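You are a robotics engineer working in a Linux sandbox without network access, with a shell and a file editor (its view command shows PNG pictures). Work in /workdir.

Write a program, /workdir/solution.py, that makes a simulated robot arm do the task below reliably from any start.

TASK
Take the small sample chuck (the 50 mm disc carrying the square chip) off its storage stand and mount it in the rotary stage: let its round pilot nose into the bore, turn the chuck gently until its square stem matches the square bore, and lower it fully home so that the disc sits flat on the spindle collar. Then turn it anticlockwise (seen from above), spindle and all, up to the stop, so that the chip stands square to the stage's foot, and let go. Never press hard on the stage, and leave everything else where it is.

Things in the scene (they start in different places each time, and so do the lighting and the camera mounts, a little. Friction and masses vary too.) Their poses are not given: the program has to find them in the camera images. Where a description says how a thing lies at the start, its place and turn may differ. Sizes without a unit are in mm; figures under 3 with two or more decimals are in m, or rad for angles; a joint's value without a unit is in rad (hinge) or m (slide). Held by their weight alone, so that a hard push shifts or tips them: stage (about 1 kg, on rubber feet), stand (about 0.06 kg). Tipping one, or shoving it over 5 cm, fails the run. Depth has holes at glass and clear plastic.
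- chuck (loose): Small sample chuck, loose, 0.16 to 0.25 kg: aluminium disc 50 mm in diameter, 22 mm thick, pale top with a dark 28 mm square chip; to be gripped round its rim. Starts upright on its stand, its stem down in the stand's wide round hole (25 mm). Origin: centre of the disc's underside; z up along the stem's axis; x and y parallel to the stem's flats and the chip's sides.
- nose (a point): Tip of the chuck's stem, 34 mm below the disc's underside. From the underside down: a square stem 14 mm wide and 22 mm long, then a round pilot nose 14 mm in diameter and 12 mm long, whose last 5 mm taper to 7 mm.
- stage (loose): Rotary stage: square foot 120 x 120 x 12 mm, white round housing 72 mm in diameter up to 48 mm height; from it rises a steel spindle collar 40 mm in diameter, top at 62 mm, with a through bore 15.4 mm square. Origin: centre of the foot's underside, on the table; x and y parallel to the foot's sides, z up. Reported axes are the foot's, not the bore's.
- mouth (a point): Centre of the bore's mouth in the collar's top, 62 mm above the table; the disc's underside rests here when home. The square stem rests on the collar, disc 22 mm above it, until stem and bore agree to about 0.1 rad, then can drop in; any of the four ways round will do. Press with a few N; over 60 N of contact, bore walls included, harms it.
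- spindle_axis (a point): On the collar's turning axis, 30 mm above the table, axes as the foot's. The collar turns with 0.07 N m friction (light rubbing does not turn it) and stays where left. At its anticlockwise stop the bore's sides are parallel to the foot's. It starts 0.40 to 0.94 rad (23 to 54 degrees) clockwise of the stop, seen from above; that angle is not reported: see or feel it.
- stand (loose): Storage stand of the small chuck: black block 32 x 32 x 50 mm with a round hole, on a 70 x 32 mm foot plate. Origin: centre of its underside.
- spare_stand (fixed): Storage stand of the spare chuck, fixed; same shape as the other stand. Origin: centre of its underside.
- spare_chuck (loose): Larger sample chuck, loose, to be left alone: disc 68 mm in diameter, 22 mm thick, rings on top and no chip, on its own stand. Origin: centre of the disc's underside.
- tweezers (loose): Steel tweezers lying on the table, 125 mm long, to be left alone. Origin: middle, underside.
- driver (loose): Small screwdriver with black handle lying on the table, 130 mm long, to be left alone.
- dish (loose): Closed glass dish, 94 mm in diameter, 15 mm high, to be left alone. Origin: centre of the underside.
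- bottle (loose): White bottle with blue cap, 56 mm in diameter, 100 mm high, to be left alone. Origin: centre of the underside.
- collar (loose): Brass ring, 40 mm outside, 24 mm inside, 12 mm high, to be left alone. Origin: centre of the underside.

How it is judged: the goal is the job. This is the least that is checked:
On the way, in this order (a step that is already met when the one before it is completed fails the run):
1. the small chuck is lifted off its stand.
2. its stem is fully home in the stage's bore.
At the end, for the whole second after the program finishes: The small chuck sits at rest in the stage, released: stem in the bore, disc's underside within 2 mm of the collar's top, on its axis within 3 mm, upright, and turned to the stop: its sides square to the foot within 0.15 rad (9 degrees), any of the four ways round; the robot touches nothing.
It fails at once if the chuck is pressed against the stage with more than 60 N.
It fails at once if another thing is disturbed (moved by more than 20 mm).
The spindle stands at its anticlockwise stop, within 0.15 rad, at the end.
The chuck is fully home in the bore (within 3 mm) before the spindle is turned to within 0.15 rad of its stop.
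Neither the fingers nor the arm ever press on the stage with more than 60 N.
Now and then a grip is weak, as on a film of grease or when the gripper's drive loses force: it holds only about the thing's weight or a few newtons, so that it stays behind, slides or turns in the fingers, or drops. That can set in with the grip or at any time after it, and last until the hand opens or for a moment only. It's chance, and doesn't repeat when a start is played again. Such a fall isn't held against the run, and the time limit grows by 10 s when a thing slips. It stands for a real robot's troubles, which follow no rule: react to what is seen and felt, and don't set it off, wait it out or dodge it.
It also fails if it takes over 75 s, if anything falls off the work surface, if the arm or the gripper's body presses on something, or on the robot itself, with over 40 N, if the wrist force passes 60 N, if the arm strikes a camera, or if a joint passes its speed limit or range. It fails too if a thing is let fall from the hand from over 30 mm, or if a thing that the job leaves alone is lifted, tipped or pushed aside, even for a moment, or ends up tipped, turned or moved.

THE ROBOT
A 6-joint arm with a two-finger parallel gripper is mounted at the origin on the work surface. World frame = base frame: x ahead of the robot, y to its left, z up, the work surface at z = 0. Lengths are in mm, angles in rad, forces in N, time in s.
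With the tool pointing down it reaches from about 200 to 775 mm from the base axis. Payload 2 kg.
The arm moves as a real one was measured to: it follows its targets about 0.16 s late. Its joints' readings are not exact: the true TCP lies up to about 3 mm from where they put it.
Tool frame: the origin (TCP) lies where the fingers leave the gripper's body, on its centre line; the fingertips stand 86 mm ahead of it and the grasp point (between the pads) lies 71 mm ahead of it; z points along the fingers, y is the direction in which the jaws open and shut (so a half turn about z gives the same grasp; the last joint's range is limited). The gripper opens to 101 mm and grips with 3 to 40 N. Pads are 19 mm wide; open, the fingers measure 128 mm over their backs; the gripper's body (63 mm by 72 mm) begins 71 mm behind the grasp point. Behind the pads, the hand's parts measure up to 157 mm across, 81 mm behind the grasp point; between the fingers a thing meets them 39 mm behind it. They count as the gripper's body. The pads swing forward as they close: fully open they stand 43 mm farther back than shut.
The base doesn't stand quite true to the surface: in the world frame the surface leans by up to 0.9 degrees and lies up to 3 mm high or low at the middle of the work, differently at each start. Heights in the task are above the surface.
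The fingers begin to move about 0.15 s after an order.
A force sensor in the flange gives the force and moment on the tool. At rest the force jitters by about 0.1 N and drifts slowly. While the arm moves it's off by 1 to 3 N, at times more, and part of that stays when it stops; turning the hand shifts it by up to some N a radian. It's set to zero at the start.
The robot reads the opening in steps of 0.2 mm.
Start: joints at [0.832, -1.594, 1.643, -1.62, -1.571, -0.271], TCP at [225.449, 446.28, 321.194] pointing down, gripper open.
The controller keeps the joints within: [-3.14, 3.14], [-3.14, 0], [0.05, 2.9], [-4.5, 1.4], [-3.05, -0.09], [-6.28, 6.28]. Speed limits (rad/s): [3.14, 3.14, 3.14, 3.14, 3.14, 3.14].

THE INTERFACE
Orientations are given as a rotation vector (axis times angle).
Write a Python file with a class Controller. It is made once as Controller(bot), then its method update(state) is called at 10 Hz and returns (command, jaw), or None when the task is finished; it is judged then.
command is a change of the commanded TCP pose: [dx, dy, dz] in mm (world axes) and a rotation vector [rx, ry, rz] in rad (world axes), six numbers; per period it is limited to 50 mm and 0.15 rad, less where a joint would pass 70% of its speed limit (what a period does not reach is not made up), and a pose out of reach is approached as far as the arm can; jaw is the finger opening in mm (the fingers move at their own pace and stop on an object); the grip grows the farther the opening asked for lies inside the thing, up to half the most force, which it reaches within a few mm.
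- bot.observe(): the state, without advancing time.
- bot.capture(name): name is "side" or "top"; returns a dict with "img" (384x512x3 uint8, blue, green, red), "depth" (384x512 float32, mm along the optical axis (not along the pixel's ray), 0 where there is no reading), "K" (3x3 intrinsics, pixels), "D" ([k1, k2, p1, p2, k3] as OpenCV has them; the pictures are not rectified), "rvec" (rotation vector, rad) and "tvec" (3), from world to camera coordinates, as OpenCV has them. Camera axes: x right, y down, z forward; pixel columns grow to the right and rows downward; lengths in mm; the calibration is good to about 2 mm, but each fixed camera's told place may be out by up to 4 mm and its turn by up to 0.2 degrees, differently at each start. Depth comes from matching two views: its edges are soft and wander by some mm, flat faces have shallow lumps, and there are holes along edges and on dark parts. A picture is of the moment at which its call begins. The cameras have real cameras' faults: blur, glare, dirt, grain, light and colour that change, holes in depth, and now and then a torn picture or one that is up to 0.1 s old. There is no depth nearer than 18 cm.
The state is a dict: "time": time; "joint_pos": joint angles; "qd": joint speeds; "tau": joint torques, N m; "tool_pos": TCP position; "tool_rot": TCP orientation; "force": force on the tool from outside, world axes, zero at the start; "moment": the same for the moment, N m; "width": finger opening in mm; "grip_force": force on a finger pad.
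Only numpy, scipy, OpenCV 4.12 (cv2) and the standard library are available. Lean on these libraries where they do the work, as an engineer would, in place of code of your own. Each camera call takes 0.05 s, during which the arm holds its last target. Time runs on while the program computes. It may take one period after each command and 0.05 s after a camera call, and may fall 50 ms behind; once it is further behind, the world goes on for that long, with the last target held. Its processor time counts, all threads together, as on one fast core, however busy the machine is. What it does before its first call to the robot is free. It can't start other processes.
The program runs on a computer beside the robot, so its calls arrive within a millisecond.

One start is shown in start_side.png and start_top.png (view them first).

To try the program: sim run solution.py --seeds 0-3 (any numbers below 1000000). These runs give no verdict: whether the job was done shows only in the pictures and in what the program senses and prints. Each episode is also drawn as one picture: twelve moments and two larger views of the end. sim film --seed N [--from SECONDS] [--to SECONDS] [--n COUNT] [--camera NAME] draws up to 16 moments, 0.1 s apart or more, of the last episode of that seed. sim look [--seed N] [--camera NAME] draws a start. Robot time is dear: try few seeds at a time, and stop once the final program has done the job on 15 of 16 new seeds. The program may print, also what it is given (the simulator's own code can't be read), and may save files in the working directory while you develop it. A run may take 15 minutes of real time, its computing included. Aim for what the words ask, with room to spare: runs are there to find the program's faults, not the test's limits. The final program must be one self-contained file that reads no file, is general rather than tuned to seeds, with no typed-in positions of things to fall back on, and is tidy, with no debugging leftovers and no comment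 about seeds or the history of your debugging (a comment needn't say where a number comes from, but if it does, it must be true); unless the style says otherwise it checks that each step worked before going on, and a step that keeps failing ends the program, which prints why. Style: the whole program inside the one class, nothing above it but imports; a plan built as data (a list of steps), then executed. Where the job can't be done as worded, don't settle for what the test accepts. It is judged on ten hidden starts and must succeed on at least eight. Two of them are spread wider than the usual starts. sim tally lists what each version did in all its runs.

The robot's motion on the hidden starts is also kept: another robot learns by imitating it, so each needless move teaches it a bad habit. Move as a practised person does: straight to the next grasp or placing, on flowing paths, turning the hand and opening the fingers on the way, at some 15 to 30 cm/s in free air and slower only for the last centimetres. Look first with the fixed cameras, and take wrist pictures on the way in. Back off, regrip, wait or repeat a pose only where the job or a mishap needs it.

View /workdir/start_side.png

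View /workdir/start_top.png

```bash
cd /workdir; ls -la; sim --help; sim run --help; sim look --help; python3 -V; nproc
```

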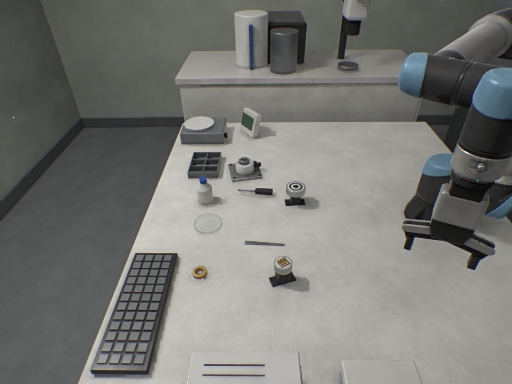

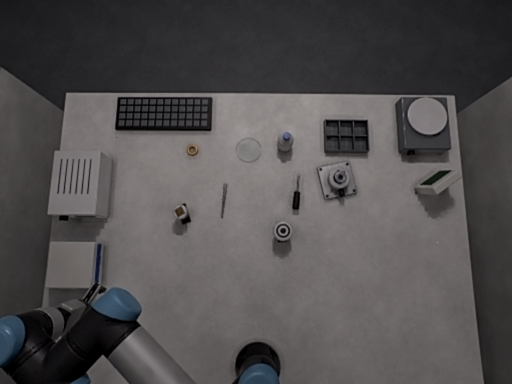

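```text
total 452
drwxr-xr-x  3 agent agent   4096 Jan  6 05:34 .
drwxr-xr-x 23 root  root    4096 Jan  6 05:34 ..
drwxr-xr-x  2 agent agent   4096 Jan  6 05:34 pics
-rw-r--r--  1 agent agent 222432 Jan  1  1970 start_side.png
-rw-r--r--  1 agent agent 222516 Jan  1  1970 start_top.png
usage: sim [-h] {run,look,film,tally} ...

positional arguments:
  {run,look,film,tally}

options:
  -h, --help            show this help message and exit
usage: sim run [-h] [--seeds SEEDS] [--film] program

positional arguments:
  program

options:
  -h, --help     show this help message and exit
  --seeds SEEDS
  --film
usage: sim look [-h] [--seed SEED] [--camera CAMERA]

options:
  -h, --help       show this help message and exit
  --seed SEED
  --camera CAMERA
Python 3.13.15
4
```

```bash
cd /workdir; mkdir -p data; cat > probe.py <<'E'
import numpy as np, pickle, time, os
class Controller:
    def __init__(s,bot):
        s.bot=bot
    def update(s,st):
        d={'st':st,'top':[],'side':[]}
        for i in range(3):
            for n in('top','side'): d[n].append(s.bot.capture(n))
        k=len(os.listdir('/workdir/data'))
        pickle.dump(d,open('/workdir/data/p%02d.pkl'%k,'wb'))
        print(k,st); 
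        for n in('top','side'): print({a:b for a,b in d[n][0].items() if a not in('img','depth')})
        return None
E
sim run probe.py --seeds 0-1; ls data pics; sim tally; pip list 2>/dev/null
```

```text
seed 0: ran (1.6 s)
  peaks (forces smoothed over 0.04 s; joint_speed as a share of its limit): {'wrist_N': 0.04, 'joint_speed': 0.0}
  printed:
    0 {'time': 0.0, 'joint_pos': array([ 0.831696, -1.5939  ,  1.643412, -1.6203  , -1.5708  , -0.27132 ]), 'qd': array([ 1.63155488e-03, -1.05139956e-03, -2.88831059e-03, -1.34794083e-03,
           -2.82108581e-03,  2.01126047e-05]), 'tau': array([-2.92419186e-02, -2.17637431e+01, -2.24936685e+01, -2.39596328e+00,
           -1.30629901e-02,  3.40926679e-03]), 'tool_pos': array([225.44853381, 446.27681736, 321.18796909]), 'tool_rot': array([ 2.67580052e+00,  1.64610429e+00, -1.09740405e-05]), 'force': array([0., 0., 0.]), 'moment': array([-8.63071485e-05, -1.21436915e-03,  7.34584529e-04]), 'grip_force': 0.0, 'width': 100.772}
    {'K': array([[338.624,   0.   , 255.5  ],
           [  0.   , 338.624, 191.5  ],
           [  0.   ,   0.   ,   1.   ]]), 'D': array([-0.05,  0.06,  0.  ,  0.  ,  0.  ]), 'rvec': array([ 2.12050456, -2.13420864,  0.18013656]), 'tvec': array([ -11.19694823,  572.79650356, 1110.72198388])}
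    {'K': array([[348.6  ,   0.   , 257.3  ],
           [  0.   , 347.664, 198.612],
           [  0.   ,   0.   ,   1.   ]]), 'D': array([-0.05182,  0.05373,  0.00024,  0.00125, -0.01751]), 'rvec': array([-0.04739445,  2.83406936, -1.34859729]), 'tvec': array([ 570.17170071,   78.25679903, 1170.2720264 ])}
seed 1: ran (1.6 s)
  peaks (forces smoothed over 0.04 s; joint_speed as a share of its limit): {'wrist_N': 0.02, 'joint_speed': 0.0}
  printed:
    1 {'time': 0.0, 'joint_pos': array([ 0.831696, -1.5939  ,  1.6434  , -1.6203  , -1.5708  , -0.271296]), 'qd': array([-0.00029223,  0.00061444, -0.00375879,  0.00056979,  0.00347601,
            0.00296568]), 'tau': array([-3.30019192e-01, -2.11477487e+01, -2.25301280e+01, -2.42028178e+00,
           -8.64300620e-03,  7.89281335e-03]), 'tool_pos': array([225.45068964, 446.27918266, 321.19386732]), 'tool_rot': array([2.67582310e+00, 1.64607392e+00, 7.14046939e-06]), 'force': array([0., 0., 0.]), 'moment': array([0.01407523, 0.00938294, 0.0053037 ]), 'grip_force': 0.0, 'width': 100.772}
    {'K': array([[338.624,   0.   , 255.5  ],
           [  0.   , 338.624, 191.5  ],
           [  0.   ,   0.   ,   1.   ]]), 'D': array([-0.05,  0.06,  0.  ,  0.  ,  0.  ]), 'rvec': array([ 2.11042204, -2.15334171,  0.18234272]), 'tvec': array([   9.60587359,  571.8799079 , 1134.93615734])}
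    {'K': array([[348.6  ,   0.   , 257.3  ],
           [  0.   , 347.664, 198.612],
           [  0.   ,   0.   ,   1.   ]]), 'D': array([-0.05182,  0.05373,  0.00024,  0.00125, -0.01751]), 'rvec': array([-0.00950715, -2.83399756,  1.34930758]), 'tvec': array([ 569.12621713,   47.74443461, 1195.23474874])}
2 run
data:
p00.pkl
p01.pkl

pics:
version 1, probe.py: 2 runs, on seeds 0-1; peak wrist force 0 N, highest fall 0 mm, largest shift of a thing to be left alone 0 mm
The program as it stands hasn't run.
```

```bash
cd /workdir; sed -i 's/print(k,st); /print(k)/; /for n in(.top.,.side.): print/d' probe.py; sim run probe.py --seeds 2-11 | grep -c ran; cat > v.py <<'E'
import pickle,cv2,numpy as np,sys
d=pickle.load(open('data/p00.pkl','rb'))
o=[]
for n,(x0,y0) in(('top',(160,125)),('side',(160,140))):
    c=d[n][0]
    R=cv2.Rodrigues(c['rvec'])[0]; print(n,-R.T@c['tvec'])
    v,u=np.mgrid[:384,:512]
    p=cv2.undistortPoints(np.stack([u,v],-1).reshape(-1,1,2).astype(np.float32),c['K'],c['D']).reshape(384,512,2)
    P=(np.dstack([p,np.ones((384,512))])*c['depth'][...,None]-c['tvec'])@R
    h=cv2.applyColorMap(np.clip((P[...,2]+10)*2.5,0,255).astype(np.uint8),cv2.COLORMAP_TURBO);h[c['depth']==0]=0
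    o.append(np.hstack([cv2.resize(a[y0:y0+160,x0:x0+220],None,fx=4,fy=4,interpolation=cv2.INTER_CUBIC) for a in(c['img'],h)]))
cv2.imwrite('o.png',np.vstack(o))
E
python3 v.py
```

View /workdir/o.png

```text
10
top [ 370.83121953  -21.0018472  1193.30116092]
side [559.75820819 873.52371181 790.1794631 ]
```

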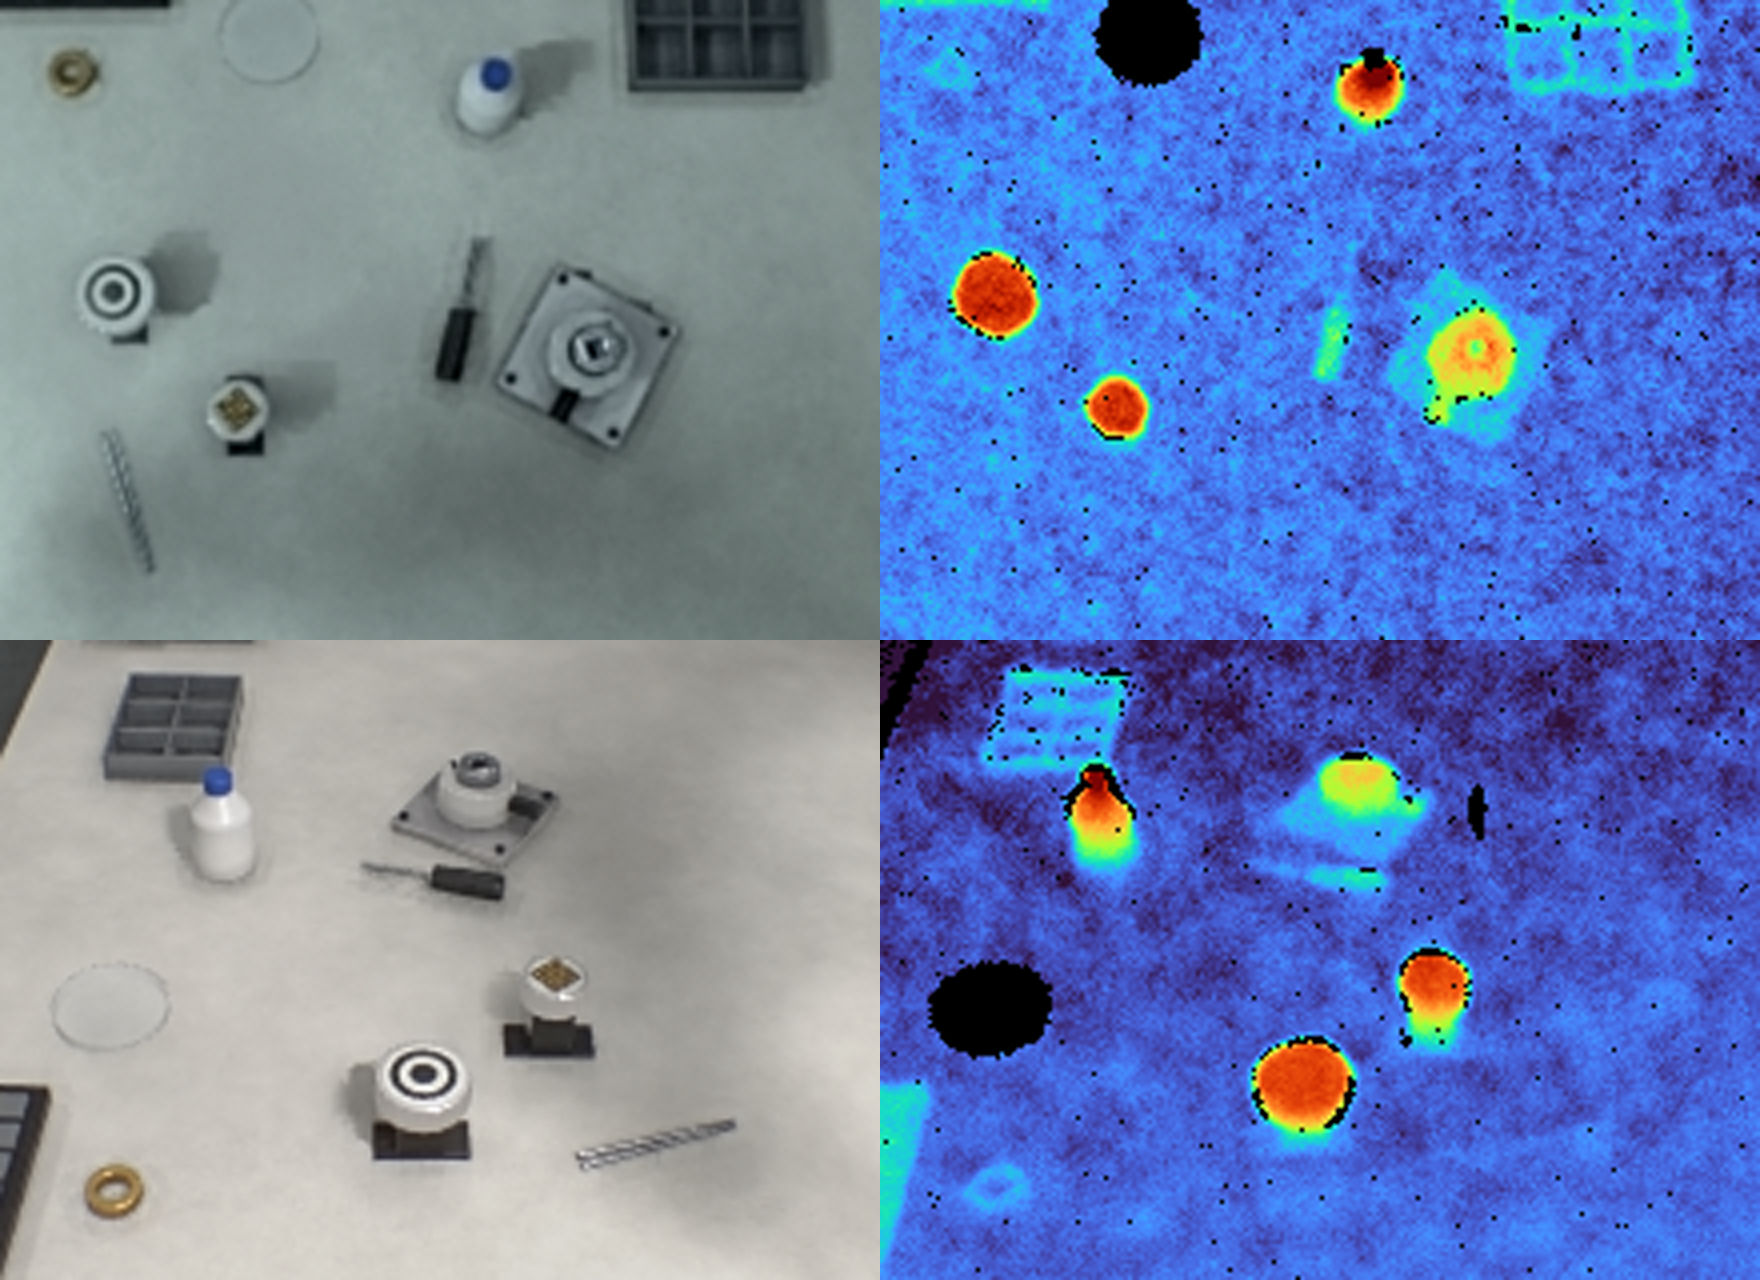

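```bash
cd /workdir; cat > v.py <<'E'
import pickle,cv2,numpy as np,sys
o=[]
for k in range(12):
    d=pickle.load(open('data/p%02d.pkl'%k,'rb'))
    o.append(d['top'][0]['img'][70:330,30:480])
cv2.imwrite('o.png',np.vstack([np.hstack(o[i:i+3]) for i in range(0,12,3)]))
o=[]
for k in range(12):
    d=pickle.load(open('data/p%02d.pkl'%k,'rb'))
    o.append(d['side'][0]['img'][90:350,62:512])
cv2.imwrite('o2.png',np.vstack([np.hstack(o[i:i+3]) for i in range(0,12,3)]))
E
python3 v.py
```

View /workdir/o.png

View /workdir/o2.png

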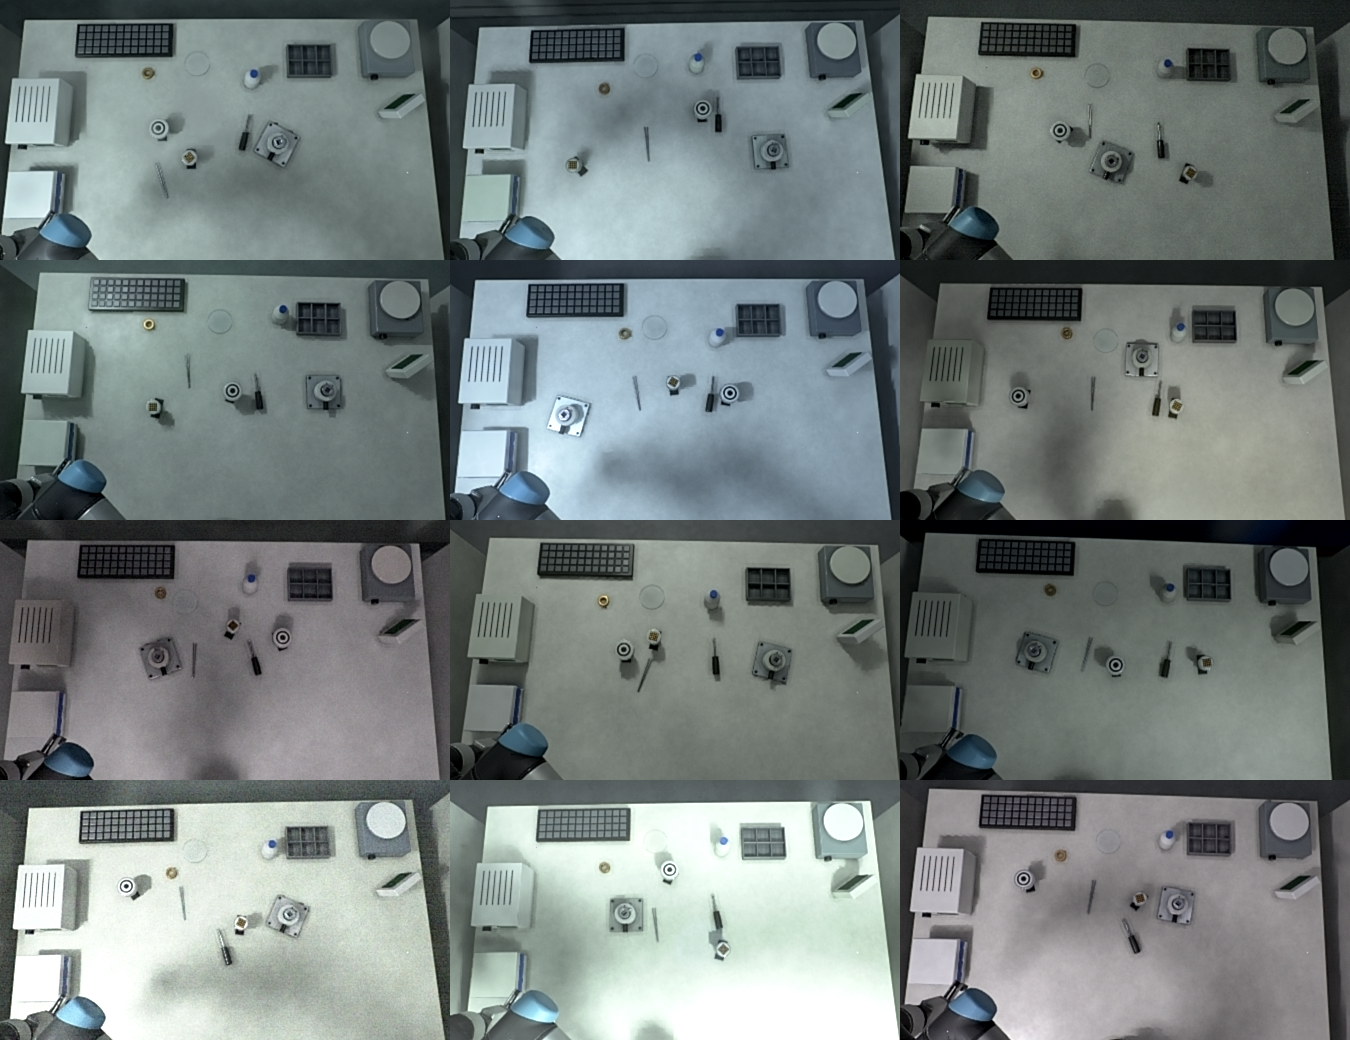

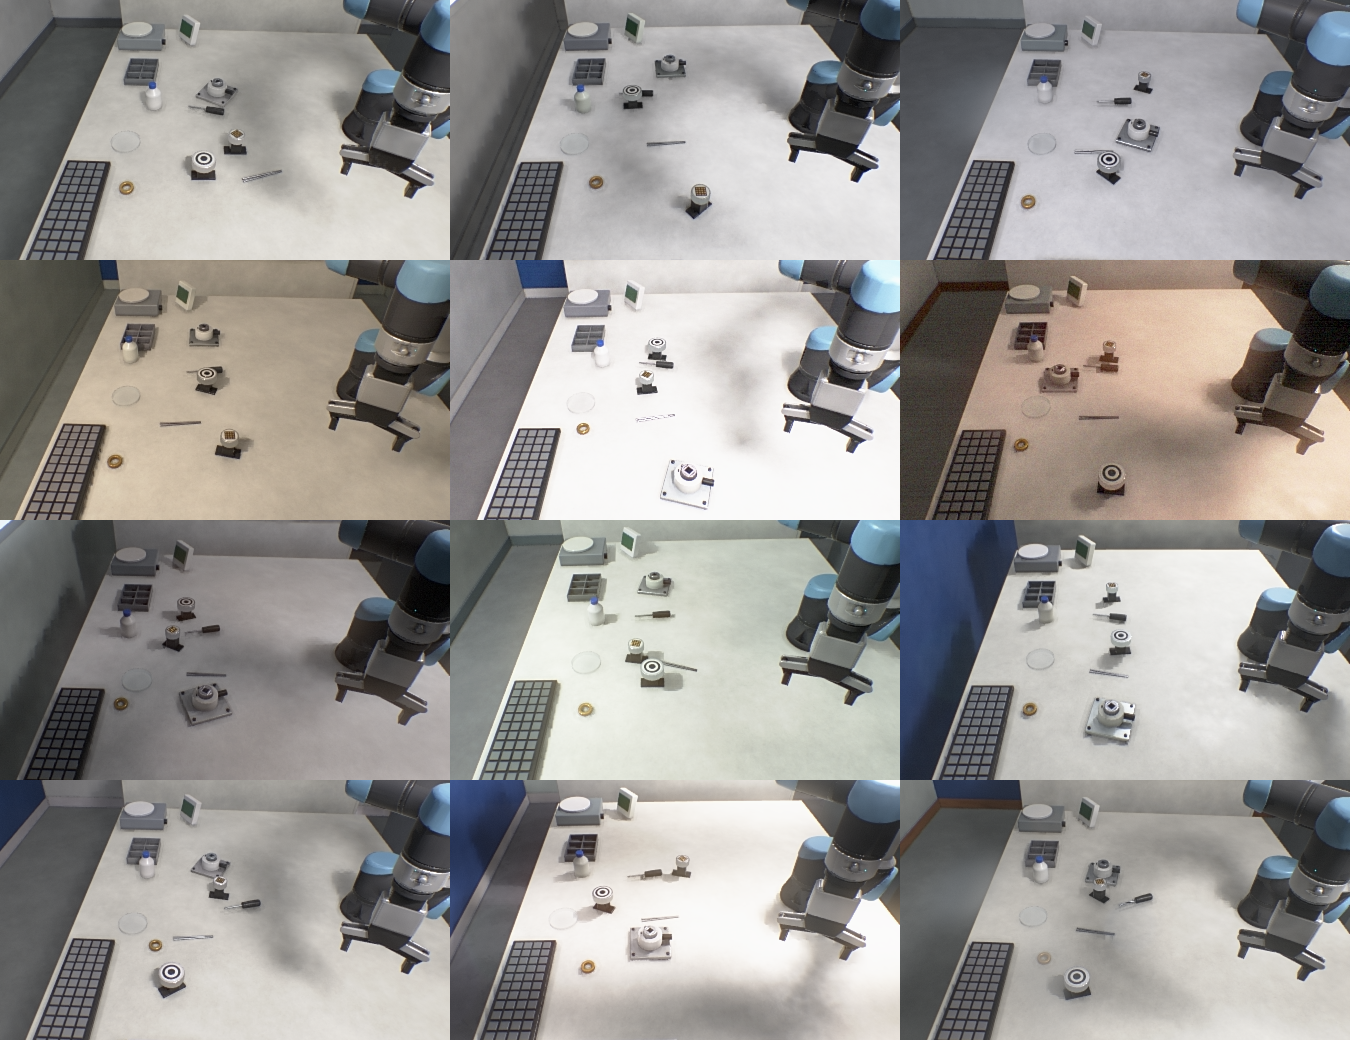

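```bash
cd /workdir; cat > lib.py <<'E'
import pickle,cv2,numpy as np,sys
from scipy import ndimage as ni
def load(k): return pickle.load(open('data/p%02d.pkl'%k,'rb'))
def cloud(cs):
    c=cs[0]
    R=cv2.Rodrigues(c['rvec'])[0]
    v,u=np.mgrid[:384,:512]
    p=cv2.undistortPoints(np.stack([u,v],-1).reshape(-1,1,2).astype(np.float32),c['K'],c['D']).reshape(384,512,2)
    D=np.array([a['depth'] for a in cs]); n=(D>0).sum(0); D=D.sum(0)/np.maximum(n,1)
    P=(np.dstack([p,np.ones((384,512))])*D[...,None]-c['tvec'])@R
    return P[n>0]
def plane(P):
    Q=P[(P[:,0]>250)&(P[:,0]<780)&(abs(P[:,1])<500)&(abs(P[:,2])<25)]
    A=np.c_[Q[:,:2],np.ones(len(Q))]; m=np.ones(len(Q),bool)
    for t in(10,6,5):
        w=np.linalg.lstsq(A[m],Q[m,2],rcond=None)[0]; m=abs(A@w-Q[:,2])<t
    return w
def ortho(c,img,ctr,half,res):
    g=np.arange(-half,half+.01,res); X,Y=np.meshgrid(g,-g)
    P=np.stack([X+ctr[0],Y+ctr[1],0*X+ctr[2]],-1)
    uv=cv2.projectPoints(P.reshape(-1,3),c['rvec'],c['tvec'],c['K'],c['D'])[0].reshape(len(g),len(g),2).astype(np.float32)
    return cv2.remap(img,uv,None,cv2.INTER_CUBIC)
def coarse(P,w):
    h=P[:,2]-P[:,:2]@w[:2]-w[2]
    m=(P[:,0]>150)&(P[:,0]<850)&(abs(P[:,1])<650)
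    from scipy.interpolate import griddata
    ij=((P[m,:2]-[150,-650])/4).astype(int); H=np.full((175,325),-99.); np.maximum.at(H,(ij[:,0],ij[:,1]),h[m])
    idx=ni.distance_transform_edt(H==-99,return_distances=False,return_indices=True); H=H[tuple(idx)].astype(np.float32)
    g=np.arange(-15,16)*4; r=np.hypot(*np.meshgrid(g,g))
    def score(rings):
        s=0
        for a,b,lo,hi in rings:
            k=((r>=a)&(r<b)).astype(np.float32); s=s+cv2.filter2D(((H>lo)&(H<hi)).astype(np.float32),-1,k/k.sum())
        s=s/len(rings); i=np.unravel_index(s.argmax(),s.shape); v=s.max()
        s[max(0,i[0]-12):i[0]+12,max(0,i[1]-12):i[1]+12]=0
        return np.array(i)*4+[152,-648],v,s.max()
    return score([(0,22,62,84),(29,38,-20,50)]),score([(10,18,50,68),(22,32,38,58),(44,58,5,22)])
E
cat > v.py <<'E'
from lib import *
o=[]
for k in range(12):
    d=load(k); P=cloud(d['top']); w=plane(P); w2=plane(cloud(d['side'])); a,b=coarse(P,w)
    h=P[:,2]-P[:,:2]@w[:2]-w[2]
    print(k,np.round([*w[:2]*57.3,w@[500,0,1]],2),np.round([*w2[:2]*57.3,w2@[500,0,1]],2),a[0],np.round(a[1:],2),b[0],np.round(b[1:],2),np.median(h[np.hypot(*(P[:,:2]-a[0]).T)<15]).round(1))
    row=[]
    for n in('top','side'):
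        im=np.mean([c['img'] for c in d[n]],0).astype(np.float32)
        for p,z,hf in((a[0],73,40),(b[0],62,40),(b[0],12,90)):
            t=ortho(d[n][0],im,[*p,z+w@[*p,1]],hf,hf/120); row.append(np.clip(t*255/np.percentile(t,99),0,255))
    o.append(np.hstack(row))
cv2.imwrite('o.png',np.vstack(o[:6]));cv2.imwrite('o2.png',np.vstack(o[6:]))
E
python3 v.py
```

View /workdir/o.png

View /workdir/o2.png

```text
0 [0.01 0.54 5.44] [-0.17  0.56  0.02] [452 108] [0.99 0.81] [ 500 -196] [0.96 0.51] 74.1
1 [-0.76  0.16 -3.75] [-0.85 -0.07 -0.34] [428 348] [0.98 0.81] [ 468 -340] [0.97 0.55] 73.3
2 [0.3  0.59 2.8 ] [0.32 0.66 0.62] [ 400 -232] [0.96 0.81] [436  36] [0.94 0.47] 71.6
3 [ 0.86  0.08 -0.41] [ 0.8   0.01 -0.78] [456 260] [0.98 0.85] [ 532 -340] [0.96 0.66] 73.6
4 [-0.06  0.77 -4.51] [-0.03  0.87 -4.9 ] [560   0] [0.96 0.81] [452 368] [0.94 0.52] 72.6
5 [-0.59 -0.16 -1.97] [-0.56 -0.05 -1.9 ] [ 492 -172] [0.99 0.78] [672 -52] [0.97 0.52] 73.4
6 [-0.57 -0.07  3.93] [-0.45  0.08  5.32] [632 -40] [0.96 0.81] [520 216] [0.96 0.5 ] 73.1
7 [ 0.56  0.64 -0.47] [ 0.49  0.64 -1.2 ] [580  84] [0.92 0.8 ] [ 512 -332] [0.97 0.53] 70.8
8 [-0.31 -0.05 -1.74] [-0.36 -0.21  2.04] [ 504 -296] [0.98 0.89] [532 296] [0.97 0.51] 73.1
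9 [-0.53 -0.33 -0.82] [-0.69 -0.13 -7.06] [508 -56] [0.97 0.79] [ 532 -228] [0.97 0.51] 74.3
10 [ 0.24 -0.36 -6.39] [ 0.26 -0.22  2.66] [ 404 -152] [0.97 0.83] [536 188] [0.96 0.53] 70.9
11 [-0.61  0.45  8.09] [-0.74  0.46 -1.55] [560 -64] [0.94 0.81] [ 548 -200] [0.96 0.47] 71.8
[ WARN:0@1.805] global loadsave.cpp:1063 imwrite_ Unsupported depth image for selected encoder is fallbacked to CV_8U.
```

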